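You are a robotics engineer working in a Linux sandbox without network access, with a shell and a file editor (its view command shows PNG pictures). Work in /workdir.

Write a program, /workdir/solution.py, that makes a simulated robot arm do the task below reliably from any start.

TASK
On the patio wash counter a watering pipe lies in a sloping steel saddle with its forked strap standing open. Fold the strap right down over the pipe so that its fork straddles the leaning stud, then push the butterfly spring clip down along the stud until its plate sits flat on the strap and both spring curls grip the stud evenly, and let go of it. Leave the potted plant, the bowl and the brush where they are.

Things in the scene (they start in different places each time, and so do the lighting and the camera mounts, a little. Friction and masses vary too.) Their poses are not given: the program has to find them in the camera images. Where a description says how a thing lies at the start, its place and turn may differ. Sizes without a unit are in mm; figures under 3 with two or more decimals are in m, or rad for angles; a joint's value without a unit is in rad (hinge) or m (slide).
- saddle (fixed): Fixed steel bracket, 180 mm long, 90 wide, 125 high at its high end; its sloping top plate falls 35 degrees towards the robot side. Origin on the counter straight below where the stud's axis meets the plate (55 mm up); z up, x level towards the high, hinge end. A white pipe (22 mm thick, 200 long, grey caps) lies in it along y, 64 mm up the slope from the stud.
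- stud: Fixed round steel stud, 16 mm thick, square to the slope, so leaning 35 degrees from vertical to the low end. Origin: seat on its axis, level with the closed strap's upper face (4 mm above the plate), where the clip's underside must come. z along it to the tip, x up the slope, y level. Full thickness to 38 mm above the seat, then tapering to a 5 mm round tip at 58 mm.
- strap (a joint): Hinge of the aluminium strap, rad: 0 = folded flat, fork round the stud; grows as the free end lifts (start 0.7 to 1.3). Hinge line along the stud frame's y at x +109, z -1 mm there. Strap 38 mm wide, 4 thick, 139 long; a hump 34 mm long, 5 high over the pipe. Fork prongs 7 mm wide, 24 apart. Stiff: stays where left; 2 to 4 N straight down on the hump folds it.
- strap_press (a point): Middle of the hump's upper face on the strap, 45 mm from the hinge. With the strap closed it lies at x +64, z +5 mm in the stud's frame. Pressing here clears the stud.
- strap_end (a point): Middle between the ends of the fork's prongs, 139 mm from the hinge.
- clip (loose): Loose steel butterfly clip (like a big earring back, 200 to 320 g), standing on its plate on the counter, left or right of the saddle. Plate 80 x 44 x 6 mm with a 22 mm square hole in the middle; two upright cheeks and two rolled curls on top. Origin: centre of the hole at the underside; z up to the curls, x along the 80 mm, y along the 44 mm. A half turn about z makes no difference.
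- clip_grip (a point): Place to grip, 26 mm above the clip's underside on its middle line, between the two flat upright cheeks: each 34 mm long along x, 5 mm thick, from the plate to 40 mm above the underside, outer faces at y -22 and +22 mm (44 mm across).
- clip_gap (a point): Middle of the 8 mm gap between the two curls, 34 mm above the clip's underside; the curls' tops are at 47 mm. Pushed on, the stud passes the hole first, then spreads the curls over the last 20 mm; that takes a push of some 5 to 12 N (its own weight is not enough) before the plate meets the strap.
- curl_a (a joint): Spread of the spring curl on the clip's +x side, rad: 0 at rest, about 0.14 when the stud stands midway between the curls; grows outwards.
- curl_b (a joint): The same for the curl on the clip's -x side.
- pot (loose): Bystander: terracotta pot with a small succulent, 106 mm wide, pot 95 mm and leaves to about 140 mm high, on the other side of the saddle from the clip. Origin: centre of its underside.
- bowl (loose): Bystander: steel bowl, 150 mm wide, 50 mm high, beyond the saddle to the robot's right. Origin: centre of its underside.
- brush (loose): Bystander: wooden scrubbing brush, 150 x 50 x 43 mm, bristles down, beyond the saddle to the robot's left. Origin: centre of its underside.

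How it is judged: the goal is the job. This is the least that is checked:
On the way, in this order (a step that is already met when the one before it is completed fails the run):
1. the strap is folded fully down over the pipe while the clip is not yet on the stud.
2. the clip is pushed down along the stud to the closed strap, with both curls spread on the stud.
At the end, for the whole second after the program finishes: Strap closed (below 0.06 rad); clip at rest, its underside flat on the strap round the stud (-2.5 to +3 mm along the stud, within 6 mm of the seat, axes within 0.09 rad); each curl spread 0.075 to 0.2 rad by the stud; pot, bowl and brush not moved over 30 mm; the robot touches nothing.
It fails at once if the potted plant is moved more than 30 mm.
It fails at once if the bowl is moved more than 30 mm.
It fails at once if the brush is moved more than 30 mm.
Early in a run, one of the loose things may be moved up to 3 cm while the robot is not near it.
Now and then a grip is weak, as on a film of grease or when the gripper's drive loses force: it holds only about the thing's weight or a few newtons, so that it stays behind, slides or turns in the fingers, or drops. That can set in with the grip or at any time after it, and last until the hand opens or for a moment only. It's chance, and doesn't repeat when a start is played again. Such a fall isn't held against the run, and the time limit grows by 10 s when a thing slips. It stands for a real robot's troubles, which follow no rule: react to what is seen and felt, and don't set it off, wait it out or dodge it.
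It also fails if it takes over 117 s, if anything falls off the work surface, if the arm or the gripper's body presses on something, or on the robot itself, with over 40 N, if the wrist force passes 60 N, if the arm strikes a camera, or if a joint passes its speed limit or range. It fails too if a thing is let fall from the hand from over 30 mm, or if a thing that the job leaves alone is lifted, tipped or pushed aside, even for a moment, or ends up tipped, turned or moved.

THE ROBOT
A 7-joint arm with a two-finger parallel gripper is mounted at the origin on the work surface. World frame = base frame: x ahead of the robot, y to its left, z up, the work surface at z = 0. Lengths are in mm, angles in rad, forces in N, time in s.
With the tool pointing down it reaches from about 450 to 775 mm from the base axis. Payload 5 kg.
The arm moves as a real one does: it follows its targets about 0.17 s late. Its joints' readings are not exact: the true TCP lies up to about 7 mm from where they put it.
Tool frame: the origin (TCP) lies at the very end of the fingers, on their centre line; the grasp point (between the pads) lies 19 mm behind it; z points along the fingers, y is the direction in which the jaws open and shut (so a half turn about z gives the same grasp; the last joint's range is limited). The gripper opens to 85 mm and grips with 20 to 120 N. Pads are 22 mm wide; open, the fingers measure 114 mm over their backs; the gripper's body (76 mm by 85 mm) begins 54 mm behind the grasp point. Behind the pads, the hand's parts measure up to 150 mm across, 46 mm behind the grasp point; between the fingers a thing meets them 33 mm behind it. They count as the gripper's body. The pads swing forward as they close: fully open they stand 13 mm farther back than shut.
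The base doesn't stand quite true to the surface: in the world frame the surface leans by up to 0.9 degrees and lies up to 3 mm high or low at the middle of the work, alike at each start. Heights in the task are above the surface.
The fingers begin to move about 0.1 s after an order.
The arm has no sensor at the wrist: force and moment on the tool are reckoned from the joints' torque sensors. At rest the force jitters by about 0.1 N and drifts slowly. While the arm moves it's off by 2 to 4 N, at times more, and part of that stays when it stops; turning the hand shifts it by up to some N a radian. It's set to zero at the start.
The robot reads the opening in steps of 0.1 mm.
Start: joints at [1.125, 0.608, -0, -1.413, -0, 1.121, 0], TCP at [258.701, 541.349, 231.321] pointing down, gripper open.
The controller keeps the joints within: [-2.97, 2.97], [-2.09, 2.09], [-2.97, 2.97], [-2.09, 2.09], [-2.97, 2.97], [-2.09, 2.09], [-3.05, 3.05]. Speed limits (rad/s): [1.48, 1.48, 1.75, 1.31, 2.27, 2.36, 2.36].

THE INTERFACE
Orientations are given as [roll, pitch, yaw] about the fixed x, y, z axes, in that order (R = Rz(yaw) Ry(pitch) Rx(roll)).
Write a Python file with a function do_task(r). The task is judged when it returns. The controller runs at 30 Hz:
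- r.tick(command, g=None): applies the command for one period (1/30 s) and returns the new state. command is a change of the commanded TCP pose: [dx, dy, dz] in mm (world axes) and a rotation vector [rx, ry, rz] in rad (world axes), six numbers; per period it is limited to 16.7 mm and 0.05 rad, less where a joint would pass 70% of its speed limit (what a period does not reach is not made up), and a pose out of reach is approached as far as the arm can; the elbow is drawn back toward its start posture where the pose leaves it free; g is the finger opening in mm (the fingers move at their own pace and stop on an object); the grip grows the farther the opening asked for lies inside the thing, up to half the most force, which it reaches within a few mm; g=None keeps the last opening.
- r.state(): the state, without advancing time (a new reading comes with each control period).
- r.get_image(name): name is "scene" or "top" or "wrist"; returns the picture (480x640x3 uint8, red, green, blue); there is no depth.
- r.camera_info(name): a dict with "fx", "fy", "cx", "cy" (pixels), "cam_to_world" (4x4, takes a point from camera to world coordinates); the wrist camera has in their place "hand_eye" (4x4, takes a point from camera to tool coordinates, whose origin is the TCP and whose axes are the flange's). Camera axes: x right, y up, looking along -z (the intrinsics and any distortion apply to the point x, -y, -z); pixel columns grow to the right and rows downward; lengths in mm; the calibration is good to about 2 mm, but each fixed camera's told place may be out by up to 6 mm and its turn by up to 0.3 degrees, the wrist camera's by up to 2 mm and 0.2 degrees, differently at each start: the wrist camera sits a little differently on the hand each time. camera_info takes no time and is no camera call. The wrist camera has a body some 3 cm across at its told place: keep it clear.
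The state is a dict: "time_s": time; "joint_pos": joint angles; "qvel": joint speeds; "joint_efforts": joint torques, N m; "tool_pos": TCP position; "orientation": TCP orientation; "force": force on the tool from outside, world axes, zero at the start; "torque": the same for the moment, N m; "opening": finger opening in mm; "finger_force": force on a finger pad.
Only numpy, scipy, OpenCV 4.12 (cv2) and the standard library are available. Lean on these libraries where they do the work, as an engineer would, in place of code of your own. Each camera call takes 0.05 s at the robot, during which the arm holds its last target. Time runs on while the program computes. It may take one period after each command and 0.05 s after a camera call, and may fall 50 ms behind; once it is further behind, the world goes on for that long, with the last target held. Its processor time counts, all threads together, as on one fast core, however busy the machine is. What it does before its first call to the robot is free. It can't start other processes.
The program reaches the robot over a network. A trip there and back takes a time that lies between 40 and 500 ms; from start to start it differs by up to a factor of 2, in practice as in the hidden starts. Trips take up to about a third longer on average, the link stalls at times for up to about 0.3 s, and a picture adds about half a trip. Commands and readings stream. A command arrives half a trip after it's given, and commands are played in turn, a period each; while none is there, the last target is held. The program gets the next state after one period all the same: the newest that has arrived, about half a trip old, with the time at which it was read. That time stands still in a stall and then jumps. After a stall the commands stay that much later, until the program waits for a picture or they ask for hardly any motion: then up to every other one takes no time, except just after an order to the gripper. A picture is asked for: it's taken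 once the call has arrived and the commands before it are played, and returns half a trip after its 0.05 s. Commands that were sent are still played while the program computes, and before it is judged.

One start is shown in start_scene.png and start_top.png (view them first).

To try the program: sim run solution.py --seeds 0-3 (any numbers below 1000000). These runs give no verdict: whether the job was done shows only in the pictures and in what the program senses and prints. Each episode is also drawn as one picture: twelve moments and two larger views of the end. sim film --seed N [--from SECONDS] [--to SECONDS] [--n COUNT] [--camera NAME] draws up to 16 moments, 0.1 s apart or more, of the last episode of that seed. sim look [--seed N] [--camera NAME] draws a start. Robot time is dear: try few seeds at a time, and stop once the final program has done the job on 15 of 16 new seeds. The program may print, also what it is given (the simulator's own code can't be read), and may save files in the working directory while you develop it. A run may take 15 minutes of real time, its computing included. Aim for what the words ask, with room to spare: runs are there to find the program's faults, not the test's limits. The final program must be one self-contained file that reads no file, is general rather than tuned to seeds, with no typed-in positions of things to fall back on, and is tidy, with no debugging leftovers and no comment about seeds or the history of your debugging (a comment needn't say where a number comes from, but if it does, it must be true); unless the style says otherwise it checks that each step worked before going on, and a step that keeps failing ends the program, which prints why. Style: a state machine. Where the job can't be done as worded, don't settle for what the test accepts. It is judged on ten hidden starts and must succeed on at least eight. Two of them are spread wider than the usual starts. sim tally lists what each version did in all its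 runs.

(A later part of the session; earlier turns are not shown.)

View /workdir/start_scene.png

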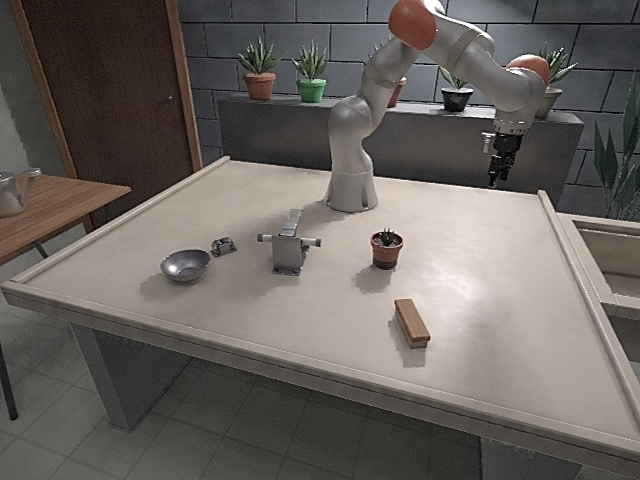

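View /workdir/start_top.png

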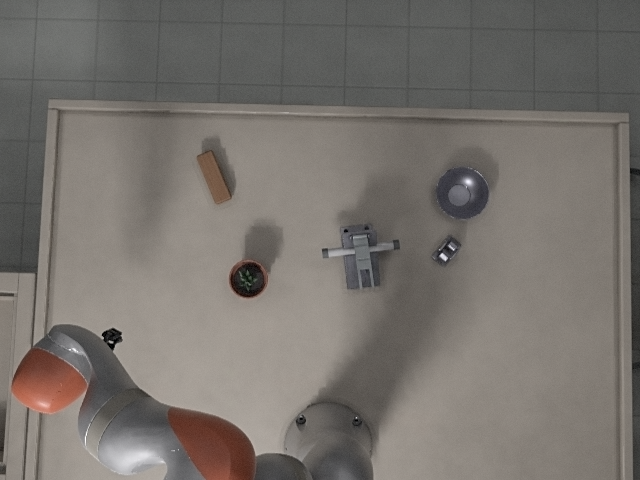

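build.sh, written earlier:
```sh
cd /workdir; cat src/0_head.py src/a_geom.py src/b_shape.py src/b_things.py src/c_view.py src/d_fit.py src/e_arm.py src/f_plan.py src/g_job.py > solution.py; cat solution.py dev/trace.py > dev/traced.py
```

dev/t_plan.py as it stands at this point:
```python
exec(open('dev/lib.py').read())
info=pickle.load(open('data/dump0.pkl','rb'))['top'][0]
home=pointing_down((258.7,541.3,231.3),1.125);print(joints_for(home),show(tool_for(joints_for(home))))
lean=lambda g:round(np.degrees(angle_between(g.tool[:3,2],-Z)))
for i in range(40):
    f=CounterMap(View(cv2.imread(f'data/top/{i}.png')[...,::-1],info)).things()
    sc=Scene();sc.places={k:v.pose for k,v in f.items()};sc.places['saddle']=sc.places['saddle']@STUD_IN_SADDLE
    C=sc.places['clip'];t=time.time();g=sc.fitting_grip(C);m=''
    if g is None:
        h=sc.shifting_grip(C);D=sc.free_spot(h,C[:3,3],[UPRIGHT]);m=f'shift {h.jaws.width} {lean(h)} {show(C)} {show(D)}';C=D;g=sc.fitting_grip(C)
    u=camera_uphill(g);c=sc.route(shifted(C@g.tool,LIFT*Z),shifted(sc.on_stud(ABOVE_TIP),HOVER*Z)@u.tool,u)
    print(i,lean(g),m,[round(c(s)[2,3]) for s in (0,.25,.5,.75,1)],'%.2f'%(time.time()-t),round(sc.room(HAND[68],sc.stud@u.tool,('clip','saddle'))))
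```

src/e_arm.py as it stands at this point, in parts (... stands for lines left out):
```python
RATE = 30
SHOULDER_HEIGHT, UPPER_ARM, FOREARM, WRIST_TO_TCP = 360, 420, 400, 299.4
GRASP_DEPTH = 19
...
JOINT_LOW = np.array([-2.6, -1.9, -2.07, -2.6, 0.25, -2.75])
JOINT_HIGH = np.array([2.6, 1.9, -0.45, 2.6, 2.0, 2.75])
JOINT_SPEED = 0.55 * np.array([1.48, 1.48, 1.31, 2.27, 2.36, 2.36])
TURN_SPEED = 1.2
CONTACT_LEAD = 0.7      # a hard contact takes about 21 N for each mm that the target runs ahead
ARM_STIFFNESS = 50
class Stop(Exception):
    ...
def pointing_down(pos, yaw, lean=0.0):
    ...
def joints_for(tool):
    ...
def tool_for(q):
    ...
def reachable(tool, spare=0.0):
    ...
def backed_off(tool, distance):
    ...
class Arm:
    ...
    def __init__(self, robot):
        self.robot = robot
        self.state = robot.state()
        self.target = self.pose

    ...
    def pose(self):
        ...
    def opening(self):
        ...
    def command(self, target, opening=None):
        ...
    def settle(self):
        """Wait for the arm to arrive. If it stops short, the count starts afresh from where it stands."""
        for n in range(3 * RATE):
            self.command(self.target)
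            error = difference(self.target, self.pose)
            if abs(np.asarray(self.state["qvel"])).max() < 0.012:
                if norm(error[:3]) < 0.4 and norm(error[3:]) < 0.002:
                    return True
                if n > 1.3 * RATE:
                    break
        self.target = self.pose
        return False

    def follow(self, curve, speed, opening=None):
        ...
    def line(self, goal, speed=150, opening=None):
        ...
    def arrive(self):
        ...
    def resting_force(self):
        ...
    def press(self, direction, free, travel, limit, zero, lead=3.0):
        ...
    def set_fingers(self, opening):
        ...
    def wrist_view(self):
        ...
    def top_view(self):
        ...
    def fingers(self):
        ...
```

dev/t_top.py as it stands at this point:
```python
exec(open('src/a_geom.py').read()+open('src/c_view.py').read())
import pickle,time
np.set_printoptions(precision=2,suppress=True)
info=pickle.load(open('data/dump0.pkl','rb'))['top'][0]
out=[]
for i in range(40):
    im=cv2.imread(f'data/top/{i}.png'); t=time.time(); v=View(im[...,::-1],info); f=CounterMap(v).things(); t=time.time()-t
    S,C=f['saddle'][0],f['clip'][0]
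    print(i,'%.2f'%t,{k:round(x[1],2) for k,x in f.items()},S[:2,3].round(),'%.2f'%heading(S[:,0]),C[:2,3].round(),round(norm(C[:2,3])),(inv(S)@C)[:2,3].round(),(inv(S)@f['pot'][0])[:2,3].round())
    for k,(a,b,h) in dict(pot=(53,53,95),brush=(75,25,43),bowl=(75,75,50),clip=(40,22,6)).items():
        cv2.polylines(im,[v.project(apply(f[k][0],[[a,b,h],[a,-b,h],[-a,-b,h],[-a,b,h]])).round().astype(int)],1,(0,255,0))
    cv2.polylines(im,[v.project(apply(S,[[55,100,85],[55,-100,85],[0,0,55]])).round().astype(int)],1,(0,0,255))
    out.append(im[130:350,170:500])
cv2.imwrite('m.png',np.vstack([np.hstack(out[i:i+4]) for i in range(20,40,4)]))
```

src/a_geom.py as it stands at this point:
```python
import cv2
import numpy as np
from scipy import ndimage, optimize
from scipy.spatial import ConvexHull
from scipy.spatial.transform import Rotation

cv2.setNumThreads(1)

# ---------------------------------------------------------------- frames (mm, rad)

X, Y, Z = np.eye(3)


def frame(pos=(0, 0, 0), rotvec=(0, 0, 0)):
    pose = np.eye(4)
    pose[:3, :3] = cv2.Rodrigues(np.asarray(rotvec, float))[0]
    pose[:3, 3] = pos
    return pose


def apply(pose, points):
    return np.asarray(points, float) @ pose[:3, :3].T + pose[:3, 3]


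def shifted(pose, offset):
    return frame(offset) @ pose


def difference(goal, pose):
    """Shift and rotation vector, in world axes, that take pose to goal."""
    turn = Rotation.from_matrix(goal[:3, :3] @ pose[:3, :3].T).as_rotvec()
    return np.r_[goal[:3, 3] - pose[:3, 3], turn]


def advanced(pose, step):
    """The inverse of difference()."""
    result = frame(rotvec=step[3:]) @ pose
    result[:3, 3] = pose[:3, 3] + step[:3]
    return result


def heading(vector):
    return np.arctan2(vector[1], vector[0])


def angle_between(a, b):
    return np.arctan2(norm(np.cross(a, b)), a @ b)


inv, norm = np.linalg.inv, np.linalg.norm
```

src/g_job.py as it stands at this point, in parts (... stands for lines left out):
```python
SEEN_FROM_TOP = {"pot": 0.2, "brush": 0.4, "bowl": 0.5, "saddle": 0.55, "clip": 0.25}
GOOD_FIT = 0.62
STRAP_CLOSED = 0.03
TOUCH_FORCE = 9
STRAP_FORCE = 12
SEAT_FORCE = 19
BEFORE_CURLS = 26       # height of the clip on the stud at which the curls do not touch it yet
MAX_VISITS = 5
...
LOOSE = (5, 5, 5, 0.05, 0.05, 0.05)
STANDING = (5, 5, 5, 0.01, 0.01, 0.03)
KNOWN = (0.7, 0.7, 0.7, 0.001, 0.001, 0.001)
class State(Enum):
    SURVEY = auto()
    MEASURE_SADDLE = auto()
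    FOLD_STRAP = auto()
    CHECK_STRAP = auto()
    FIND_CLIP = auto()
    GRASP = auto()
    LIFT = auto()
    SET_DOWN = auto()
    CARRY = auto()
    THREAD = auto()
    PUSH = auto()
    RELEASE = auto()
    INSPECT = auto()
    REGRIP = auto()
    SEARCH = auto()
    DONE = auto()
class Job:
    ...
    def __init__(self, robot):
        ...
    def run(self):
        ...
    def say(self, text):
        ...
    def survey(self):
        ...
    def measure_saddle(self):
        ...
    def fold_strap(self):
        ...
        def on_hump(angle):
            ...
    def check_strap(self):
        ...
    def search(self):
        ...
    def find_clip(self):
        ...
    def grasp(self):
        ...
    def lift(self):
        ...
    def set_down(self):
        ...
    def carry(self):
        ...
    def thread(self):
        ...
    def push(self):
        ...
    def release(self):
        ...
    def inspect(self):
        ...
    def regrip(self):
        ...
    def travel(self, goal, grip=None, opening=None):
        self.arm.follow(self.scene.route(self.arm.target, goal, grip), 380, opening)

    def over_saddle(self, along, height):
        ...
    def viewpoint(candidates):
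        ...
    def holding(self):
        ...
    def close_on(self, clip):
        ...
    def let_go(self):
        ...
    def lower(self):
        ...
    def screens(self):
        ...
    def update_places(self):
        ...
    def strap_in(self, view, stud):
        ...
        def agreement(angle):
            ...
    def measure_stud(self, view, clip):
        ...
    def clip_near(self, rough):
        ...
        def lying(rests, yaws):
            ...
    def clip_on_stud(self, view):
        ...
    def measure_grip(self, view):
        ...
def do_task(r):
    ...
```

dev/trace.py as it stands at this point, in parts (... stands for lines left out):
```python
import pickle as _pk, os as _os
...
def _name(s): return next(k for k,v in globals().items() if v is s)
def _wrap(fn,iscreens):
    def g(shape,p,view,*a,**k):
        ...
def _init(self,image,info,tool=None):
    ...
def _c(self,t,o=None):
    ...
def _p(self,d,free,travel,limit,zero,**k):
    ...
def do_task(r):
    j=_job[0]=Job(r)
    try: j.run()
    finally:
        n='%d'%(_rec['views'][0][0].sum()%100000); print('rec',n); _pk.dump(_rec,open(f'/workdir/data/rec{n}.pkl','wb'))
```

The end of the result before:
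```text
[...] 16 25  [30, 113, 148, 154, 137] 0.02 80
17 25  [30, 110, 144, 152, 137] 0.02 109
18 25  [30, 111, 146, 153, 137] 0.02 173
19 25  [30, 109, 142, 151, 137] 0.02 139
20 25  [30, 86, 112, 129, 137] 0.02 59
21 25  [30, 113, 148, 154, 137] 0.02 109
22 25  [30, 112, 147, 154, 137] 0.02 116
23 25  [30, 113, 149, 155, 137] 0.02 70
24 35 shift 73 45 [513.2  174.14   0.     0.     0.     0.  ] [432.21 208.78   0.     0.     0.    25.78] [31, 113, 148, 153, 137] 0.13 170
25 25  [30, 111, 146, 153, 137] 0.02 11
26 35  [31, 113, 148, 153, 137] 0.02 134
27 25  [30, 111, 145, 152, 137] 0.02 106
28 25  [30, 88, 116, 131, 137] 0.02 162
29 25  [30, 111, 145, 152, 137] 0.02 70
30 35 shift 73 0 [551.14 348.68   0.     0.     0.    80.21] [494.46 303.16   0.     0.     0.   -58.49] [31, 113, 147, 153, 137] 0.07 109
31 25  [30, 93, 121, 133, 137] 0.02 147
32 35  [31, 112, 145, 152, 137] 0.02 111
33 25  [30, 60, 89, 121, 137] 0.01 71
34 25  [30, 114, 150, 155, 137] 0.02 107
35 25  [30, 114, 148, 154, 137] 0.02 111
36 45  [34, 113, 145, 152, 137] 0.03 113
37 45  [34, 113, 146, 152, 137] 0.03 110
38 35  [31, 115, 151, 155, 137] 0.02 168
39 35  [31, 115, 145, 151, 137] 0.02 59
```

```bash
cd /workdir; sim run dev/traced.py --seeds 5
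```

```text
seed 5: ran (51.51 s, 1.13 s of it while the program computed)
  peaks (forces smoothed over 0.04 s; joint_speed as a share of its limit): {'wrist_N': 19.33, 'joint_speed': 0.33}
  printed:
      0.0 s  SURVEY
      0.0 s  MEASURE_SADDLE
           1 SADDLE [577.32  35.61  56.18   0.18 -35.65  -9.64] q 0.80
           1 SADDLE [577.33  35.6   56.15   0.18 -35.67  -9.63] q 0.92
     10.0 s  FOLD_STRAP
           press True done 7.83 of free 4.0 [-9.82  2.18  7.88] ff 6.1
     18.7 s  CHECK_STRAP
           3 SADDLE [576.71  35.42  56.07   0.06 -35.62  -9.56] q 0.90
     20.9 s  the strap is at 0.000 rad
           3 SADDLE_CLOSED [576.71  35.46  55.94   0.11 -35.56  -9.6 ] q 0.85
     20.9 s  FIND_CLIP
           4 CLIP [350.24 377.79  -5.14   0.43  -0.55 105.45] q 0.78
     28.9 s  GRASP
           5 CLIP [347.83 376.3   -6.28   0.19  -0.57 105.7 ] q 0.88
     39.2 s  LIFT
           6 CLIP [347.06 375.27  11.55   0.07  -0.08 105.39] q 0.84
     40.7 s  CARRY
     49.9 s  stopped in CARRY: the arm does not reach its target
    rec 3490
seed 5 drawn, picture: /workdir/pics/film_4_5.png
1 run
```

```bash
cd /workdir; cat > dev/lg.py <<'E'
import sys
exec(open('dev/lib.py').read())
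d=pickle.load(open(f'data/rec{sys.argv[1]}.pkl','rb'));a,b,k=float(sys.argv[2]),float(sys.argv[3]),int(sys.argv[4])
for c,s in d['log'][::k]:
    if a<=s['time_s']<=b:
        P=frame(s['tool_pos'],Rotation.from_euler('xyz',s['orientation']).as_rotvec());e=difference(c,P)
        print('%.2f'%s['time_s'],s['tool_pos'],e[:3],'%.4f'%norm(e[3:]),'qv %.3f'%abs(s['qvel']).max(),s['force'],'%.1f %.1f'%(s['opening'],s['finger_force']),s['joint_pos'] if len(sys.argv)>5 else '')
E
python3 dev/lg.py 3490 0 52 18 j
```

View /workdir/pics/film_4_5.png

```text
0.65 [258.7  541.35 231.3 ] [-0.02  0.01  0.02] 0.0001 qv 0.001 [0.02 0.01 0.02] 85.4 0.0 [ 1.13  0.61 -0.   -1.41  0.    1.12 -0.  ]
1.24 [261.71 539.75 231.51] [ 56.11 -33.83   3.52] 0.1295 qv 0.061 [-0.8  -1.15 -0.51] 54.1 0.0 [ 1.12  0.61 -0.   -1.41  0.    1.12  0.  ]
1.85 [346.38 485.2  236.91] [ 103.85 -102.87    7.88] 0.2923 qv 0.352 [ 1.62 -0.03 -0.13] 0.0 0.0 [ 0.99  0.59 -0.06 -1.42  0.04  1.13  0.01]
2.44 [476.33 346.44 247.09] [  71.92 -149.83    8.9 ] 0.3370 qv 0.477 [ 2.8   0.51 -0.7 ] 0.0 0.0 [ 0.73  0.57 -0.16 -1.44  0.09  1.14  0.03]
3.05 [558.74 158.95 258.06] [  15.36 -106.67    5.67] 0.2207 qv 0.429 [ 3.93 -2.55 -1.6 ] 0.0 0.0 [ 0.45  0.55 -0.25 -1.45  0.14  1.16  0.06]
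3.65 [574.64  38.7  264.43] [  0.16 -10.61   0.57] 0.0218 qv 0.179 [ 4.45 -3.15 -0.64] 0.0 0.0 [ 0.25  0.53 -0.27 -1.46  0.15  1.17  0.09]
4.23 [574.81  28.14 264.99] [-0.02 -0.06  0.01] 0.0000 qv 0.083 [ 3.68 -3.96  0.97] 0.0 0.0 [ 0.21  0.53 -0.23 -1.46  0.13  1.16  0.11]
4.85 [574.81  28.08 265.01] [-0.02  0.01 -0.01] 0.0002 qv 0.068 [ 3.97 -4.02  1.23] 0.0 0.0 [ 0.18  0.53 -0.18 -1.46  0.1   1.16  0.13]
5.44 [574.81  28.07 265.02] [-0.02  0.01 -0.02] 0.0001 qv 0.055 [ 4.08 -3.88  1.28] 0.0 0.0 [ 0.15  0.52 -0.15 -1.46  0.08  1.16  0.14]
6.05 [574.81  28.08 264.98] [-0.02  0.01  0.02] 0.0001 qv 0.044 [ 4.41 -4.02  1.27] 0.0 0.0 [ 0.13  0.52 -0.12 -1.46  0.06  1.16  0.15]
6.64 [574.83  28.07 265.  ] [-0.04  0.01 -0.  ] 0.0001 qv 0.036 [ 4.39 -4.05  1.25] 0.0 0.0 [ 0.11  0.52 -0.1  -1.46  0.05  1.16  0.16]
7.24 [574.79  28.12 265.  ] [ 0.   -0.03  0.  ] 0.0001 qv 0.028 [ 4.35 -4.14  1.15] 0.0 0.0 [ 0.1   0.52 -0.08 -1.46  0.04  1.16  0.17]
7.85 [574.81  28.14 265.03] [-0.02 -0.06 -0.03] 0.0001 qv 0.022 [ 4.3  -4.25  0.98] 0.0 0.0 [ 0.09  0.52 -0.06 -1.46  0.03  1.16  0.17]
8.44 [574.78  28.13 265.01] [ 0.01 -0.05 -0.01] 0.0001 qv 0.018 [ 4.27 -4.16  1.09] 0.0 0.0 [ 0.08  0.52 -0.05 -1.46  0.03  1.16  0.18]
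9.03 [574.81  28.1  265.04] [-0.02 -0.01 -0.04] 0.0001 qv 0.014 [ 4.31 -4.2   1.08] 0.0 0.0 [ 0.08  0.52 -0.04 -1.46  0.02  1.16  0.18]
10.44 [574.8   28.09 265.01] [ 2.3  -0.08 -5.12] 0.0006 qv 0.003 [ 4.66 -4.09  1.1 ] 0.0 0.0 [ 0.07  0.52 -0.03 -1.46  0.02  1.16  0.19]
11.04 [582.8   27.86 247.54] [ 28.83  -1.02 -64.08] 0.0090 qv 0.188 [ 5.56 -2.7   1.35] 0.0 0.0 [ 0.06  0.56 -0.02 -1.45  0.01  1.13  0.19]
11.63 [619.03  26.6  167.41] [ 13.24  -0.43 -30.14] 0.0042 qv 0.274 [ 4.55 -1.26  1.43] 0.0 0.0 [ 0.06  0.72 -0.02 -1.39  0.02  1.02  0.2 ]
12.23 [630.91  26.42 136.14] [-10.22   1.74 -11.88] 0.0001 qv 0.052 [ 6.33 -1.7   0.14] 0.0 0.0 [ 0.05  0.79 -0.02 -1.37  0.01  0.99  0.2 ]
12.84 [618.    28.65 119.79] [ -6.64   1.13 -13.52] 0.0007 qv 0.100 [ 4.88 -2.23  4.24] -0.0 1.1 [ 0.05  0.79 -0.01 -1.42  0.01  0.93  0.21]
13.44 [611.86  29.71 105.58] [-0.13  0.01 -0.53] 0.0003 qv 0.008 [ 5.95 -4.43  0.58] -0.0 0.7 [ 0.06  0.79 -0.01 -1.45  0.01  0.9   0.21]
14.04 [611.95  29.69 104.95] [ 1.57 -0.25 -2.42] 0.0002 qv 0.010 [ 5.39 -4.19  0.44] -0.0 0.8 [ 0.05  0.8  -0.01 -1.45  0.01  0.9   0.21]
14.64 [613.67  29.44 102.03] [ 0.48 -0.11 -0.4 ] 0.0005 qv 0.008 [ 2.28 -1.99 -0.94] 0.0 0.9 [ 0.05  0.8  -0.01 -1.44  0.01  0.9   0.21]
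15.24 [614.11  29.32 101.33] [ 0.55 -0.07 -0.43] 0.0006 qv 0.004 [ 0.79 -2.58  0.08] 0.0 0.9 [ 0.05  0.81 -0.01 -1.44  0.    0.9   0.21]
15.84 [614.51  29.27 100.8 ] [ 0.56 -0.08 -0.45] 0.0006 qv 0.003 [ 0.89 -1.96 -0.27] 0.0 1.0 [ 0.05  0.81 -0.   -1.44  0.    0.9   0.21]
16.44 [614.97  29.19 100.15] [ 0.56 -0.08 -0.46] 0.0006 qv 0.007 [ 1.32 -2.45 -0.5 ] 0.0 1.0 [ 0.05  0.81 -0.   -1.44  0.    0.9   0.21]
17.04 [615.34  29.15  99.51] [ 0.63 -0.12 -0.45] 0.0007 qv 0.003 [ 0.73 -2.61  0.6 ] 0.0 1.0 [ 0.05  0.81 -0.   -1.44  0.    0.89  0.21]
17.64 [615.81  29.05  98.83] [ 0.62 -0.09 -0.42] 0.0007 qv 0.003 [ 0.58 -1.83 -0.13] 0.0 1.0 [ 0.05  0.81 -0.   -1.44  0.    0.89  0.21]
18.23 [616.04  29.02  98.45] [-0.21  0.03  4.32] 0.0014 qv 0.003 [-5.89 -1.83 11.12] 0.0 7.6 [ 0.05  0.81 -0.   -1.43  0.    0.9   0.21]
18.84 [614.42  29.3  113.95] [-5.53  0.89 22.92] 0.0002 qv 0.144 [ 4.8  -2.28  0.01] 0.0 0.0 [ 0.05  0.79 -0.   -1.44  0.    0.92  0.21]
19.44 [600.11  31.64 142.46] [-40.22   6.62  26.04] 0.0013 qv 0.236 [ 6.88 -3.89  0.61] 47.0 0.0 [ 0.05  0.72 -0.   -1.48  0.    0.95  0.22]
21.39 [553.57  39.33 172.63] [-5.39 24.74 -4.07] 0.0601 qv 0.002 [ 5.   -2.22  0.37] 84.9 0.0 [ 0.07  0.59  0.   -1.62 -0.    0.94  0.24]
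21.99 [540.71  91.56 163.99] [-59.59 129.89 -22.74] 0.3485 qv 0.313 [ 5.44 -2.99 -0.72] 84.9 0.0 [ 0.14  0.59  0.04 -1.65 -0.03  0.91  0.23]
22.57 [459.23 252.86 135.11] [-93.56  94.03 -21.76] 0.3381 qv 0.492 [ 3.46 -0.97  0.14] 84.9 0.0 [ 0.4   0.59  0.14 -1.74 -0.11  0.82  0.19]
23.19 [353.5  355.87 110.33] [-7.87  5.47 -2.43] 0.0253 qv 0.189 [ 2.39 -0.45  1.64] 84.9 0.0 [ 0.63  0.6   0.2  -1.82 -0.17  0.74  0.15]
23.79 [345.66 361.37 107.92] [-0.03 -0.03 -0.02] 0.0001 qv 0.056 [ 1.26 -1.41  1.34] 84.9 0.0 [ 0.67  0.6   0.17 -1.82 -0.15  0.73  0.12]
24.39 [345.59 361.38 107.91] [ 0.03 -0.04 -0.01] 0.0001 qv 0.046 [ 1.11 -1.59  1.23] 84.9 0.0 [ 0.7   0.6   0.14 -1.82 -0.12  0.73  0.1 ]
24.99 [345.61 361.36 107.9 ] [ 0.01 -0.02 -0.  ] 0.0001 qv 0.035 [ 1.12 -1.73  0.95] 84.9 0.0 [ 0.71  0.6   0.12 -1.82 -0.1   0.72  0.08]
25.59 [345.62 361.36 107.92] [ 0.   -0.02 -0.02] 0.0001 qv 0.031 [ 1.05 -1.76  0.99] 84.9 0.0 [ 0.73  0.6   0.1  -1.82 -0.08  0.72  0.07]
26.18 [345.6  361.38 107.91] [ 0.02 -0.04 -0.01] 0.0001 qv 0.028 [ 1.14 -1.72  1.02] 84.9 0.0 [ 0.74  0.6   0.08 -1.82 -0.07  0.72  0.06]
26.79 [345.6  361.34 107.89] [ 0.02 -0.    0.01] 0.0001 qv 0.020 [ 1.15 -1.5   1.06] 84.9 0.0 [ 0.75  0.6   0.07 -1.82 -0.06  0.72  0.05]
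27.39 [345.62 361.3  107.88] [0.   0.04 0.02] 0.0002 qv 0.019 [ 1.15 -1.53  0.97] 84.9 0.0 [ 0.76  0.6   0.06 -1.82 -0.05  0.72  0.04]
27.98 [345.61 361.35 107.9 ] [ 0.01 -0.01  0.  ] 0.0000 qv 0.014 [ 1.17 -1.58  0.95] 84.9 0.0 [ 0.77  0.6   0.05 -1.82 -0.04  0.72  0.03]
29.29 [345.66 361.35 107.94] [-0.57  1.19 -2.15] 0.0387 qv 0.004 [ 1.14 -1.41  0.94] 84.9 0.0 [ 0.78  0.6   0.04 -1.82 -0.03  0.72  0.03]
29.92 [344.06 365.03 101.19] [ -1.95  11.53 -21.99] 0.4340 qv 0.332 [ 0.99 -1.97  0.42] 68.0 0.0 [ 0.8   0.63  0.04 -1.79 -0.07  0.76 -0.04]
30.52 [342.66 380.34  72.49] [  3.61  10.44 -14.57] 0.3697 qv 0.569 [ 0.47  0.64 -0.72] 68.0 0.0 [ 0.89  0.79  0.06 -1.62 -0.27  0.95 -0.34]
31.11 [346.52 391.6   57.01] [ 0.27  0.4  -0.38] 0.0139 qv 0.125 [-1.46  0.19 -1.  ] 68.0 0.0 [ 0.99  0.9   0.05 -1.5  -0.38  1.09 -0.58]
31.72 [346.78 391.99  56.62] [0.01 0.   0.  ] 0.0001 qv 0.059 [-2.05 -0.03 -0.58] 68.0 0.0 [ 1.02  0.9   0.   -1.49 -0.35  1.08 -0.61]
32.32 [346.8  391.98  56.64] [-0.01  0.02 -0.01] 0.0001 qv 0.048 [-2.1  -0.21 -0.59] 68.0 0.0 [ 1.04  0.9  -0.03 -1.49 -0.32  1.08 -0.63]
32.92 [346.79 392.01  56.63] [ 0.   -0.01 -0.  ] 0.0001 qv 0.038 [-2.04 -0.35 -0.58] 68.0 0.0 [ 1.06  0.9  -0.06 -1.49 -0.3   1.07 -0.64]
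33.52 [346.84 391.99  56.65] [-0.05  0.01 -0.02] 0.0001 qv 0.030 [-1.84 -0.33 -0.76] 68.0 0.0 [ 1.07  0.9  -0.08 -1.49 -0.28  1.07 -0.65]
34.12 [346.8  392.    56.64] [-0.01 -0.   -0.01] 0.0001 qv 0.023 [-1.79 -0.21 -0.58] 68.0 0.0 [ 1.08  0.9  -0.09 -1.49 -0.27  1.07 -0.66]
34.70 [346.79 391.98  56.63] [ 0.    0.02 -0.  ] 0.0000 qv 0.020 [-1.73 -0.17 -0.75] 68.0 0.0 [ 1.09  0.9  -0.1  -1.49 -0.26  1.06 -0.67]
35.32 [346.79 391.97  56.61] [0.   0.02 0.02] 0.0000 qv 0.015 [-1.8  -0.13 -0.8 ] 68.0 0.0 [ 1.09  0.9  -0.11 -1.49 -0.25  1.06 -0.68]
35.92 [346.78 392.    56.64] [ 0.01 -0.01 -0.01] 0.0001 qv 0.013 [-1.75 -0.1  -0.75] 68.0 0.0 [ 1.1   0.9  -0.12 -1.49 -0.24  1.06 -0.68]
37.12 [346.8  392.02  56.59] [  0.95  -6.89 -14.93] 0.0017 qv 0.005 [-1.95  0.13 -0.78] 68.0 0.0 [ 1.1   0.9  -0.13 -1.49 -0.23  1.06 -0.69]
37.70 [348.33 381.17  32.94] [  1.68 -12.22 -26.48] 0.0031 qv 0.170 [ 0.17 -0.08 -2.2 ] 68.0 0.0 [ 1.1   0.93 -0.14 -1.52 -0.24  1.   -0.68]
38.32 [349.99 368.68   5.83] [ 0.09 -0.2  -0.41] 0.0001 qv 0.010 [-3.3   0.49 -1.09] 68.0 0.0 [ 1.1   0.97 -0.15 -1.54 -0.24  0.94 -0.68]
38.91 [350.09 368.5    5.44] [-0.01 -0.02 -0.02] 0.0001 qv 0.006 [-2.7  -0.22 -1.49] 46.1 0.0 [ 1.1   0.97 -0.15 -1.54 -0.23  0.94 -0.68]
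39.52 [350.2  368.54   5.65] [-0.12 -0.06 16.57] 0.0002 qv 0.005 [-2.64  0.89  5.39] 43.3 60.7 [ 1.1   0.97 -0.16 -1.54 -0.23  0.94 -0.69]
40.12 [350.08 368.56  22.78] [ 0.   -0.08  0.65] 0.0002 qv 0.013 [-1.68 -0.87 -3.59] 43.3 61.1 [ 1.1   0.94 -0.16 -1.55 -0.23  0.96 -0.69]
41.27 [350.14 368.42  24.29] [ 15.49 -13.23  20.55] 0.1152 qv 0.034 [-0.92  0.27 -4.15] 43.3 61.1 [ 1.1   0.93 -0.16 -1.55 -0.23  0.96 -0.7 ]
41.84 [375.01 346.2   50.36] [ 50.19 -57.41  23.87] 0.4290 qv 0.227 [-1.44  2.23 -5.28] 43.3 61.1 [ 1.04  0.87 -0.19 -1.59 -0.18  0.95 -0.64]
42.47 [440.84 266.89  80.63] [ 46.48 -83.12  21.76] 0.5237 qv 0.389 [ 0.83  1.03 -4.34] 43.3 61.1 [ 0.86  0.75 -0.27 -1.69 -0.02  0.83 -0.44]
43.07 [497.78 158.57 108.27] [ 22.79 -75.71  17.37] 0.4178 qv 0.377 [ 3.21 -0.09 -2.97] 43.3 61.1 [ 0.64  0.64 -0.35 -1.8   0.14  0.7  -0.2 ]
43.67 [523.65  67.06 129.02] [  4.06 -24.53   5.49] 0.1278 qv 0.225 [ 2.43 -3.36 -2.66] 43.3 61.1 [ 0.46  0.56 -0.38 -1.88  0.25  0.59 -0.01]
44.26 [527.57  42.61 134.37] [ 0.15 -0.08  0.14] 0.0007 qv 0.085 [ 4.57 -3.61 -3.05] 43.3 61.2 [ 0.39  0.54 -0.35 -1.9   0.25  0.56  0.06]
44.87 [527.57  42.57 134.39] [ 0.14 -0.04  0.12] 0.0004 qv 0.059 [ 4.6  -3.81 -2.83] 43.3 61.2 [ 0.35  0.53 -0.31 -1.9   0.2   0.56  0.1 ]
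45.47 [527.62  42.53 134.44] [ 0.1  -0.01  0.07] 0.0003 qv 0.056 [ 4.26 -3.72 -2.82] 43.3 61.2 [ 0.33  0.53 -0.28 -1.9   0.17  0.55  0.12]
46.07 [527.61  42.51 134.43] [0.11 0.01 0.08] 0.0002 qv 0.037 [ 4.33 -3.79 -2.83] 43.3 61.2 [ 0.31  0.53 -0.25 -1.9   0.15  0.55  0.15]
46.67 [527.59  42.55 134.4 ] [ 0.13 -0.03  0.11] 0.0003 qv 0.039 [ 4.36 -3.99 -2.85] 43.3 61.2 [ 0.29  0.52 -0.23 -1.9   0.13  0.55  0.16]
47.27 [527.67  42.51 134.46] [0.05 0.01 0.05] 0.0002 qv 0.018 [ 4.31 -3.69 -2.88] 43.3 61.2 [ 0.28  0.52 -0.21 -1.9   0.11  0.55  0.18]
47.87 [527.71  42.51 134.5 ] [0.01 0.02 0.01] 0.0001 qv 0.044 [ 4.46 -3.25 -2.86] 43.3 61.2 [ 0.26  0.52 -0.19 -1.9   0.09  0.55  0.2 ]
48.46 [527.74  42.5  134.52] [-0.02  0.03 -0.01] 0.0001 qv 0.023 [ 4.46 -3.37 -2.75] 43.3 61.2 [ 0.25  0.52 -0.18 -1.9   0.07  0.55  0.21]
49.07 [527.69  42.5  134.49] [0.03 0.03 0.02] 0.0001 qv 0.034 [ 4.18 -3.47 -2.82] 43.3 61.2 [ 0.23  0.52 -0.16 -1.9   0.05  0.55  0.22]
49.66 [527.72  42.52 134.5 ] [-0.01  0.    0.01] 0.0000 qv 0.019 [ 3.95 -3.68 -3.06] 43.3 61.2 [ 0.22  0.52 -0.14 -1.9   0.04  0.55  0.24]
```

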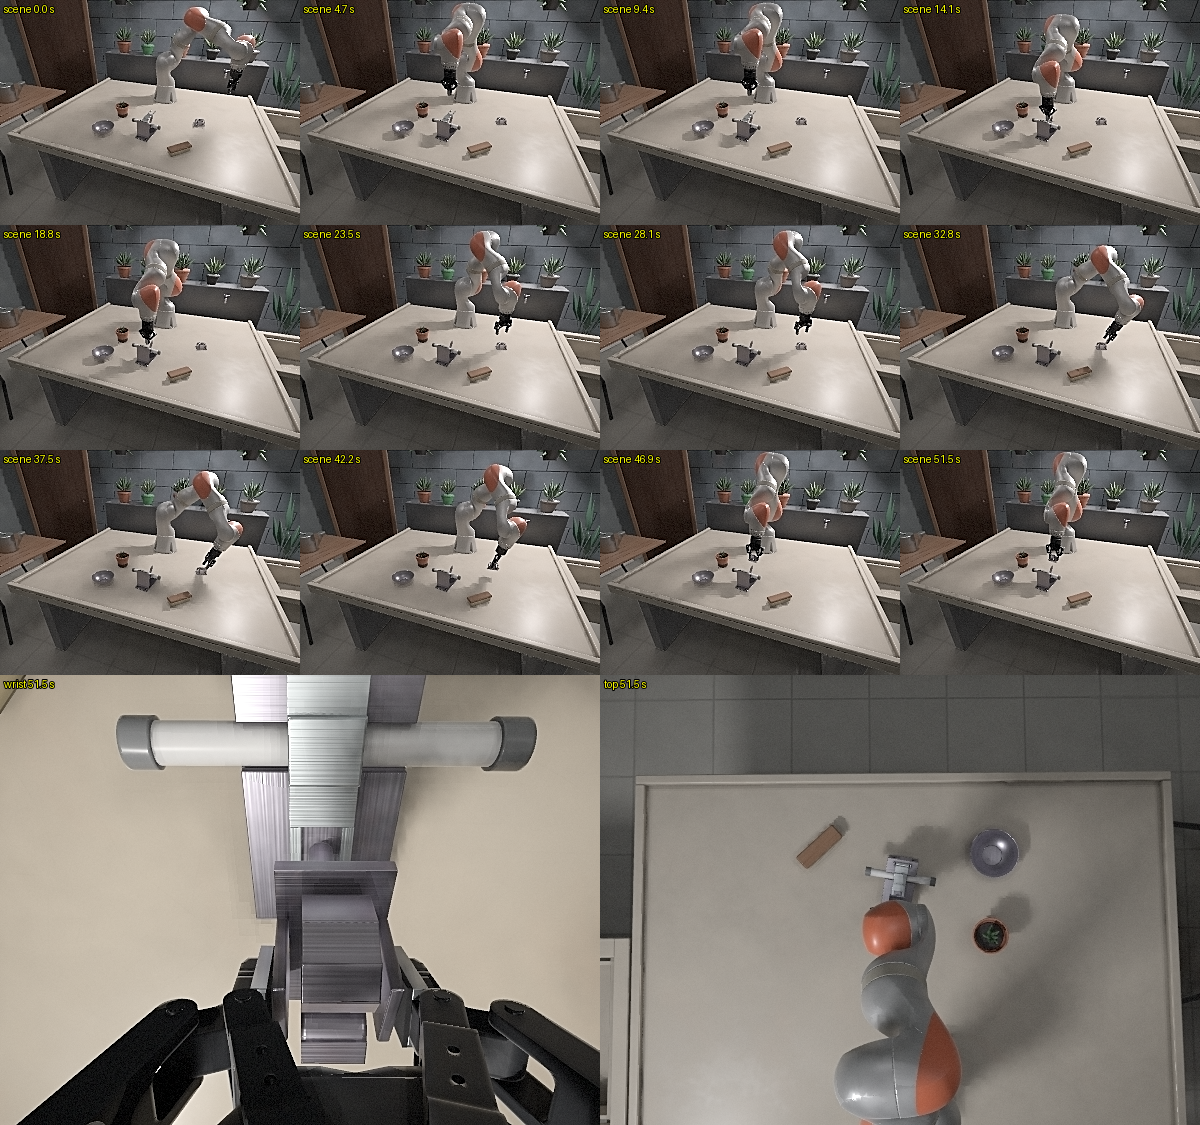

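```bash
cd /workdir; python3 - <<'E'
s=open('src/e_arm.py').read()
a=s.index('        for n in range(3 * RATE):'); b=s.index('        self.target = self.pose\n        return False')
s=s[:a]+'''        close, mark, since = 0, self.pose, self.state["time_s"]
        for n in range(4 * RATE):
            self.command(self.target)
            close = close + 1 if separation(self.target, self.pose) < 0.5 else 0
            if close > 2:
                return True
            if n < RATE or separation(mark, self.pose) > 0.3:
                mark, since = self.pose, self.state["time_s"]
            elif self.state["time_s"] - since > 0.5:
                break
'''+s[b:]
open('src/e_arm.py','w').write(s)
s=open('src/a_geom.py').read()
s=s.replace('''def heading''','''def separation(a, b):
    """Distance between two poses, with a turn counted at a lever of 200 mm."""
    return norm(difference(a, b) * (1, 1, 1, 200, 200, 200))


def heading''')
open('src/a_geom.py','w').write(s)
E
sed -i 's/grip), 380, opening/grip), 450, opening/' src/g_job.py; sh build.sh; sim run dev/traced.py --seeds 5; sim run dev/traced.py --seeds 37
```

```text
seed 5: ran (45.56 s, 1.48 s of it while the program computed)
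  peaks (forces smoothed over 0.04 s; joint_speed as a share of its limit): {'wrist_N': 30.83, 'joint_speed': 0.38}
  printed:
      0.0 s  SURVEY
      0.0 s  MEASURE_SADDLE
           1 SADDLE [577.27  35.41  55.96   0.21 -35.67  -9.61] q 0.82
           1 SADDLE [577.28  35.41  55.93   0.21 -35.7   -9.61] q 0.93
      4.2 s  FOLD_STRAP
           press True done 7.75 of free 4.0 [-8.01  1.61 10.32] ff 7.1
     13.0 s  CHECK_STRAP
           3 SADDLE [576.71  35.43  56.09   0.08 -35.59  -9.58] q 0.90
     15.3 s  the strap is at 0.000 rad
           3 SADDLE_CLOSED [576.7   35.45  55.98   0.1  -35.53  -9.59] q 0.86
     15.3 s  FIND_CLIP
           4 CLIP [350.27 377.58  -5.44   0.24  -0.12 105.46] q 0.75
     18.2 s  GRASP
           5 CLIP [347.88 376.37  -6.11   0.11  -0.5  105.67] q 0.84
     23.9 s  LIFT
           6 CLIP [347.03 375.42  11.61   0.1   -0.11 105.34] q 0.86
     25.4 s  CARRY
           7 CLIP [540.61  41.38 129.52   0.26 -36.07  -9.67] q 0.86
     29.6 s  THREAD
           press False done 36.61 of free inf [ 0.06 -0.03  0.46] ff 61.2
     34.3 s  PUSH
           8 CLIP [561.74  37.82  77.11   0.12 -35.55  -9.62] q 0.80
           8 SADDLE_CLOSED [576.45  35.3   56.12   0.11 -35.54  -9.55] q 0.76
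           press True done 24.93 of free 24.3 [-12.66  -1.21  15.79] ff 63.3
     40.8 s  RELEASE
     42.1 s  INSPECT
           9 CLIP_SPREAD [575.19  35.55  56.14  -0.52 -34.66  -8.52] q 0.79
           9 SADDLE_CLOSED [576.44  35.26  55.9    0.1  -35.55  -9.56] q 0.78
     44.0 s  the clip is 0.9 mm above its seat, tilted 0.015 rad, with its gap -0.4, 0.1 mm off the stud
     44.0 s  done: the strap is closed and the clip is seated
    rec 3490
seed 5 drawn, picture: /workdir/pics/film_5_5.png
1 run
seed 37: ran (58.29 s, 1.56 s of it while the program computed)
  peaks (forces smoothed over 0.04 s; joint_speed as a share of its limit): {'wrist_N': 29.4, 'joint_speed': 0.39}
  printed:
      0.0 s  SURVEY
      0.0 s  MEASURE_SADDLE
           1 SADDLE [472.46  -3.42  55.99  -0.17 -35.69   9.77] q 0.77
           1 SADDLE [472.48  -3.41  55.93  -0.19 -35.73   9.78] q 0.90
      5.0 s  FOLD_STRAP
           press True done 8.48 of free 4.0 [-8.4  -1.03  9.42] ff 5.6
     16.6 s  CHECK_STRAP
           3 SADDLE [471.55  -3.3   55.91  -0.62 -35.55  10.07] q 0.83
     19.6 s  the strap is at 0.000 rad
           3 SADDLE_CLOSED [471.54  -3.43  55.38  -0.44 -35.55   9.95] q 0.86
     19.6 s  FIND_CLIP
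           4 CLIP [385.72 189.29  -5.02  -0.22  -0.41  85.5 ] q 0.78
     22.6 s  GRASP
           5 CLIP [382.73 185.53  -5.34   0.25   0.1   85.32] q 0.86
     29.6 s  LIFT
           6 CLIP [380.62 186.26  10.53   0.55  -0.49  85.15] q 0.81
     31.7 s  CARRY
           7 CLIP [435.14  -9.62 128.32  -1.12 -35.33  10.13] q 0.87
     35.7 s  THREAD
           press False done 36.61 of free inf [-0.73 -0.75 -1.64] ff 68.3
     42.1 s  PUSH
           8 CLIP [456.67  -5.86  76.57  -0.46 -35.57  10.  ] q 0.90
           8 SADDLE_CLOSED [470.34  -3.52  55.08  -0.42 -35.5    9.93] q 0.81
           press True done 25.17 of free 24.0 [-8.82  0.86 18.03] ff 70.5
     52.4 s  RELEASE
     54.0 s  INSPECT
           9 CLIP_SPREAD [469.08  -3.9   56.42  -0.42 -33.47   9.71] q 0.86
           9 SADDLE_CLOSED [471.31  -3.47  56.27  -0.39 -35.54   9.92] q 0.78
     56.5 s  the clip is 1.4 mm above its seat, tilted 0.036 rad, with its gap -0.5, 0.0 mm off the stud
     56.5 s  done: the strap is closed and the clip is seated
    rec 95027
seed 37 drawn, picture: /workdir/pics/film_6_37.png
1 run
```

```bash
cd /workdir; cat > dev/ov.py <<'E'
import sys
exec(open('dev/lib.py').read())
o=[]
for a in sys.argv[1:]:
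    n,i=a.split(':');d=pickle.load(open(f'data/rec{n}.pkl','rb'));i=int(i)%len(d['views'])
    im,info,tool,op,pl=d['views'][i];v=View(im,info,tool)
    F=(FINGERS[min(FINGERS,key=lambda x:abs(x-op))],tool)
    fs=[f for f in d['fits'] if f[0]==i];it=[]
    c=[f for f in fs if 'CLIP' in f[1]];s=[f for f in fs if 'SADDLE' in f[1]]
    if c:c=max(c,key=lambda f:f[3]);it.append((globals()[c[1]],c[2],[F,(SADDLE_CLOSED,pl['saddle'])]))
    if s:it.append((globals()[s[-1][1]],s[-1][2],[F]+([(BULK['clip'],c[2])] if c else [])))
    o.append(draw(v,it,2.5,(760,760)))
while len(o)%2:o.append(o[0]*0)
cv2.imwrite('m.png',np.vstack([np.hstack(o[i:i+2]) for i in range(0,len(o),2)]))
E
python3 dev/ov.py 3490:8 3490:9 95027:8 95027:9; python3 dev/lg.py 95027 42 55 6
```

View /workdir/m.png

```text
42.13 [435.74 -11.43  83.21] [ 0.21  0.08 -0.11] 0.0002 qv 0.014 [ 3.69  1.72 -3.56] 43.2 68.3 
43.22 [435.89 -11.37  83.03] [-0.19  0.01 -0.11] 0.0003 qv 0.001 [ 4.21  2.38 -3.65] 43.2 68.3 
43.43 [435.92 -11.37  83.02] [-0.97 -0.04 -0.65] 0.0016 qv 0.002 [ 4.19  2.38 -3.66] 43.2 68.3 
43.62 [435.9  -11.39  83.03] [-0.96 -0.03 -0.66] 0.0016 qv 0.002 [ 4.27  2.43 -3.68] 43.2 68.3 
43.83 [435.79 -11.35  82.95] [-0.85 -0.07 -0.57] 0.0015 qv 0.008 [ 4.5   2.35 -3.48] 43.2 68.3 
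44.02 [435.17 -11.4   82.51] [-0.23 -0.02 -0.13] 0.0004 qv 0.013 [ 4.26  2.4  -3.78] 43.2 68.3 
44.24 [434.95 -11.46  82.36] [ 0.28  0.08 -0.39] 0.0001 qv 0.014 [ 4.19  2.58 -3.14] 43.2 68.3 
44.42 [434.91 -11.42  82.31] [ 1.18  0.19 -1.56] 0.0001 qv 0.016 [ 4.23  2.51 -3.2 ] 43.2 68.3 
44.64 [434.93 -11.43  82.32] [ 1.76  0.29 -2.41] 0.0002 qv 0.013 [ 4.22  2.54 -3.14] 43.2 68.3 
44.83 [435.02 -11.42  82.21] [ 1.69  0.29 -2.36] 0.0001 qv 0.011 [ 4.03  2.46 -2.79] 43.2 68.3 
45.04 [435.68 -11.34  81.19] [ 1.67  0.31 -2.24] 0.0002 qv 0.017 [ 3.57  3.09 -1.71] 43.2 68.3 
45.22 [436.36 -11.21  80.21] [ 1.7   0.29 -2.27] 0.0002 qv 0.012 [ 3.65  3.17 -1.83] 43.2 68.3 
45.43 [436.6  -11.15  79.87] [ 1.8   0.3  -2.41] 0.0002 qv 0.011 [ 3.82  3.29 -1.87] 43.2 68.3 
45.63 [436.99 -11.12  79.33] [ 1.71  0.31 -2.29] 0.0001 qv 0.014 [ 4.78  3.99 -2.26] 43.2 68.3 
45.80 [437.58 -11.    78.52] [ 1.69  0.29 -2.3 ] 0.0001 qv 0.014 [ 4.13  3.02 -1.4 ] 43.2 68.3 
46.04 [438.28 -10.88  77.67] [ 1.71  0.29 -2.47] 0.0001 qv 0.010 [3.29 3.31 1.02] 43.2 68.7 
46.23 [438.42 -10.88  77.32] [ 1.79  0.32 -2.44] 0.0003 qv 0.009 [1.77 4.02 1.42] 43.2 68.7 
46.44 [438.8  -10.79  76.56] [ 1.73  0.28 -2.12] 0.0007 qv 0.014 [0.78 3.25 1.15] 43.2 68.7 
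46.64 [439.48 -10.71  75.59] [ 1.79  0.31 -2.2 ] 0.0007 qv 0.012 [0.2  2.79 0.81] 43.2 68.7 
46.82 [439.82 -10.67  75.03] [ 1.93  0.36 -2.33] 0.0007 qv 0.006 [0.07 3.22 0.49] 43.2 68.7 
47.03 [440.19 -10.57  74.59] [ 1.87  0.3  -2.33] 0.0006 qv 0.006 [0.16 4.3  0.16] 43.2 68.7 
47.24 [440.8  -10.49  73.82] [ 1.7   0.29 -2.18] 0.0004 qv 0.015 [ 2.09  4.33 -0.93] 43.2 68.7 
47.42 [441.37 -10.4   72.99] [ 1.79  0.32 -2.29] 0.0004 qv 0.010 [ 2.84  4.28 -1.08] 43.2 68.7 
47.64 [441.75 -10.37  72.39] [ 1.84  0.35 -2.3 ] 0.0005 qv 0.006 [ 1.37  4.48 -0.42] 43.2 68.7 
47.84 [442.   -10.28  71.88] [ 1.97  0.33 -2.32] 0.0010 qv 0.009 [-1.13  4.39  3.01] 43.2 68.8 
48.02 [442.39 -10.21  71.22] [ 2.08  0.34 -2.38] 0.0012 qv 0.012 [-0.95  3.69  4.33] 43.2 68.9 
48.24 [443.06 -10.12  70.39] [ 1.96  0.33 -2.32] 0.0010 qv 0.011 [0.21 3.78 4.18] 43.2 68.9 
48.44 [443.45 -10.05  69.78] [ 1.97  0.33 -2.28] 0.0010 qv 0.008 [-0.21  4.03  4.28] 43.2 68.9 
48.64 [443.94 -10.    69.15] [ 1.91  0.35 -2.26] 0.0009 qv 0.012 [0.02 4.1  3.58] 43.2 68.9 
48.83 [444.54  -9.92  68.41] [ 1.75  0.34 -2.16] 0.0008 qv 0.011 [-0.09  3.06  2.97] 43.2 69.0 
49.01 [444.92  -9.84  67.81] [ 1.98  0.36 -2.41] 0.0008 qv 0.009 [-0.4   3.28  2.01] 43.2 69.0 
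49.23 [445.39  -9.72  67.15] [ 1.91  0.31 -2.32] 0.0008 qv 0.011 [-0.35  2.83  2.15] 43.2 69.0 
49.43 [445.89  -9.64  66.45] [ 1.84  0.3  -2.24] 0.0007 qv 0.012 [0.13 4.15 0.77] 43.2 69.0 
49.62 [446.39  -9.58  65.69] [ 1.83  0.31 -2.18] 0.0007 qv 0.009 [1.31 3.41 0.97] 43.2 68.9 
49.83 [446.96  -9.5   65.06] [ 1.81  0.32 -2.32] 0.0005 qv 0.008 [2.04 3.48 0.99] 43.2 68.9 
50.03 [447.39  -9.45  64.43] [ 1.4   0.28 -1.72] 0.0005 qv 0.010 [1.76 3.17 1.07] 43.2 68.9 
50.24 [447.92  -9.34  63.71] [ 0.87  0.17 -1.  ] 0.0004 qv 0.012 [1.92 3.41 0.01] 43.2 68.9 
50.43 [448.42  -9.27  63.04] [ 0.44  0.1  -0.43] 0.0004 qv 0.010 [ 2.05  3.03 -0.91] 43.2 68.9 
50.62 [448.62  -9.24  62.72] [ 0.51  0.12 -0.49] 0.0004 qv 0.005 [ 2.14  2.99 -1.74] 43.2 68.8 
50.83 [448.62  -9.23  62.67] [ 0.57  0.13 -0.54] 0.0004 qv 0.003 [ 1.92  2.97 -1.64] 43.2 68.8 
51.03 [448.65  -9.23  62.64] [ 0.55  0.12 -0.51] 0.0005 qv 0.003 [ 1.52  3.02 -1.22] 43.2 68.8 
51.24 [448.94  -9.21  62.29] [ 0.46  0.14 -0.45] 0.0004 qv 0.003 [ 1.49  3.29 -2.  ] 43.2 68.8 
51.43 [448.97  -9.17  62.16] [ 0.6   0.12 -0.56] 0.0006 qv 0.003 [0.61 3.21 0.05] 43.2 68.8 
51.63 [448.93  -9.16  62.09] [ 0.66  0.11 -0.52] 0.0007 qv 0.003 [0.38 3.26 0.55] 43.2 68.7 
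51.84 [449.05  -9.15  61.99] [ 0.64  0.12 -0.56] 0.0009 qv 0.005 [-1.35  3.45  5.47] 43.2 69.4 
52.04 [449.08  -9.13  61.8 ] [ 0.76  0.13 -0.6 ] 0.0013 qv 0.003 [-2.92  3.28  9.87] 43.2 70.0 
52.24 [449.08  -9.15  61.75] [ 0.85  0.16 -0.67] 0.0015 qv 0.002 [-3.67  3.34 12.1 ] 43.2 70.3 
52.43 [449.1   -9.13  61.69] [ 0.49  0.08 -0.12] 0.0016 qv 0.003 [-4.66  3.   14.47] 43.2 70.5 
52.63 [449.17  -9.13  61.55] [0.42 0.08 0.02] 0.0019 qv 0.003 [-6.49  3.19 19.75] 43.2 71.1 
52.83 [449.2   -9.13  61.45] [0.39 0.09 0.12] 0.0022 qv 0.002 [-7.82  2.74 23.37] 43.2 71.5 
53.04 [449.17  -9.13  61.5 ] [0.42 0.09 0.07] 0.0020 qv 0.009 [-6.19  3.18 16.72] 43.2 71.0 
53.23 [449.62  -9.04  61.49] [-0.03 -0.    0.08] 0.0001 qv 0.003 [ 4.23  3.92 -1.2 ] 66.8 0.0 
53.43 [449.6   -9.09  61.54] [1.04 0.24 6.1 ] 0.0000 qv 0.001 [ 4.37  4.08 -1.39] 68.0 0.0 
53.63 [449.57  -9.09  61.53] [ 4.37  0.85 25.27] 0.0001 qv 0.003 [ 4.49  4.01 -1.37] 68.0 0.0 
53.83 [449.59  -9.08  61.54] [ 7.84  1.49 45.61] 0.0001 qv 0.001 [ 4.55  4.   -1.37] 68.0 0.0 
54.03 [449.97  -8.95  64.32] [ 8.94  1.64 51.43] 0.0004 qv 0.094 [ 5.57  3.65 -2.93] 68.0 0.0 
54.23 [452.48  -8.52  78.42] [ 1.15  0.7  39.96] 0.0294 qv 0.217 [ 3.53  3.34 -1.9 ] 68.0 0.0 
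54.44 [456.2   -7.89  99.33] [-14.98  -1.14  25.25] 0.0975 qv 0.218 [ 4.64  3.83 -0.8 ] 68.0 0.0 
54.62 [458.42  -7.46 112.06] [-28.35  -2.66  18.08] 0.1586 qv 0.088 [3.31 2.78 0.23] 68.0 0.0 
54.83 [456.27  -7.55 116.65] [-28.76  -2.82  14.78] 0.1581 qv 0.239 [ 5.37  4.12 -0.68] 84.9 0.0
```

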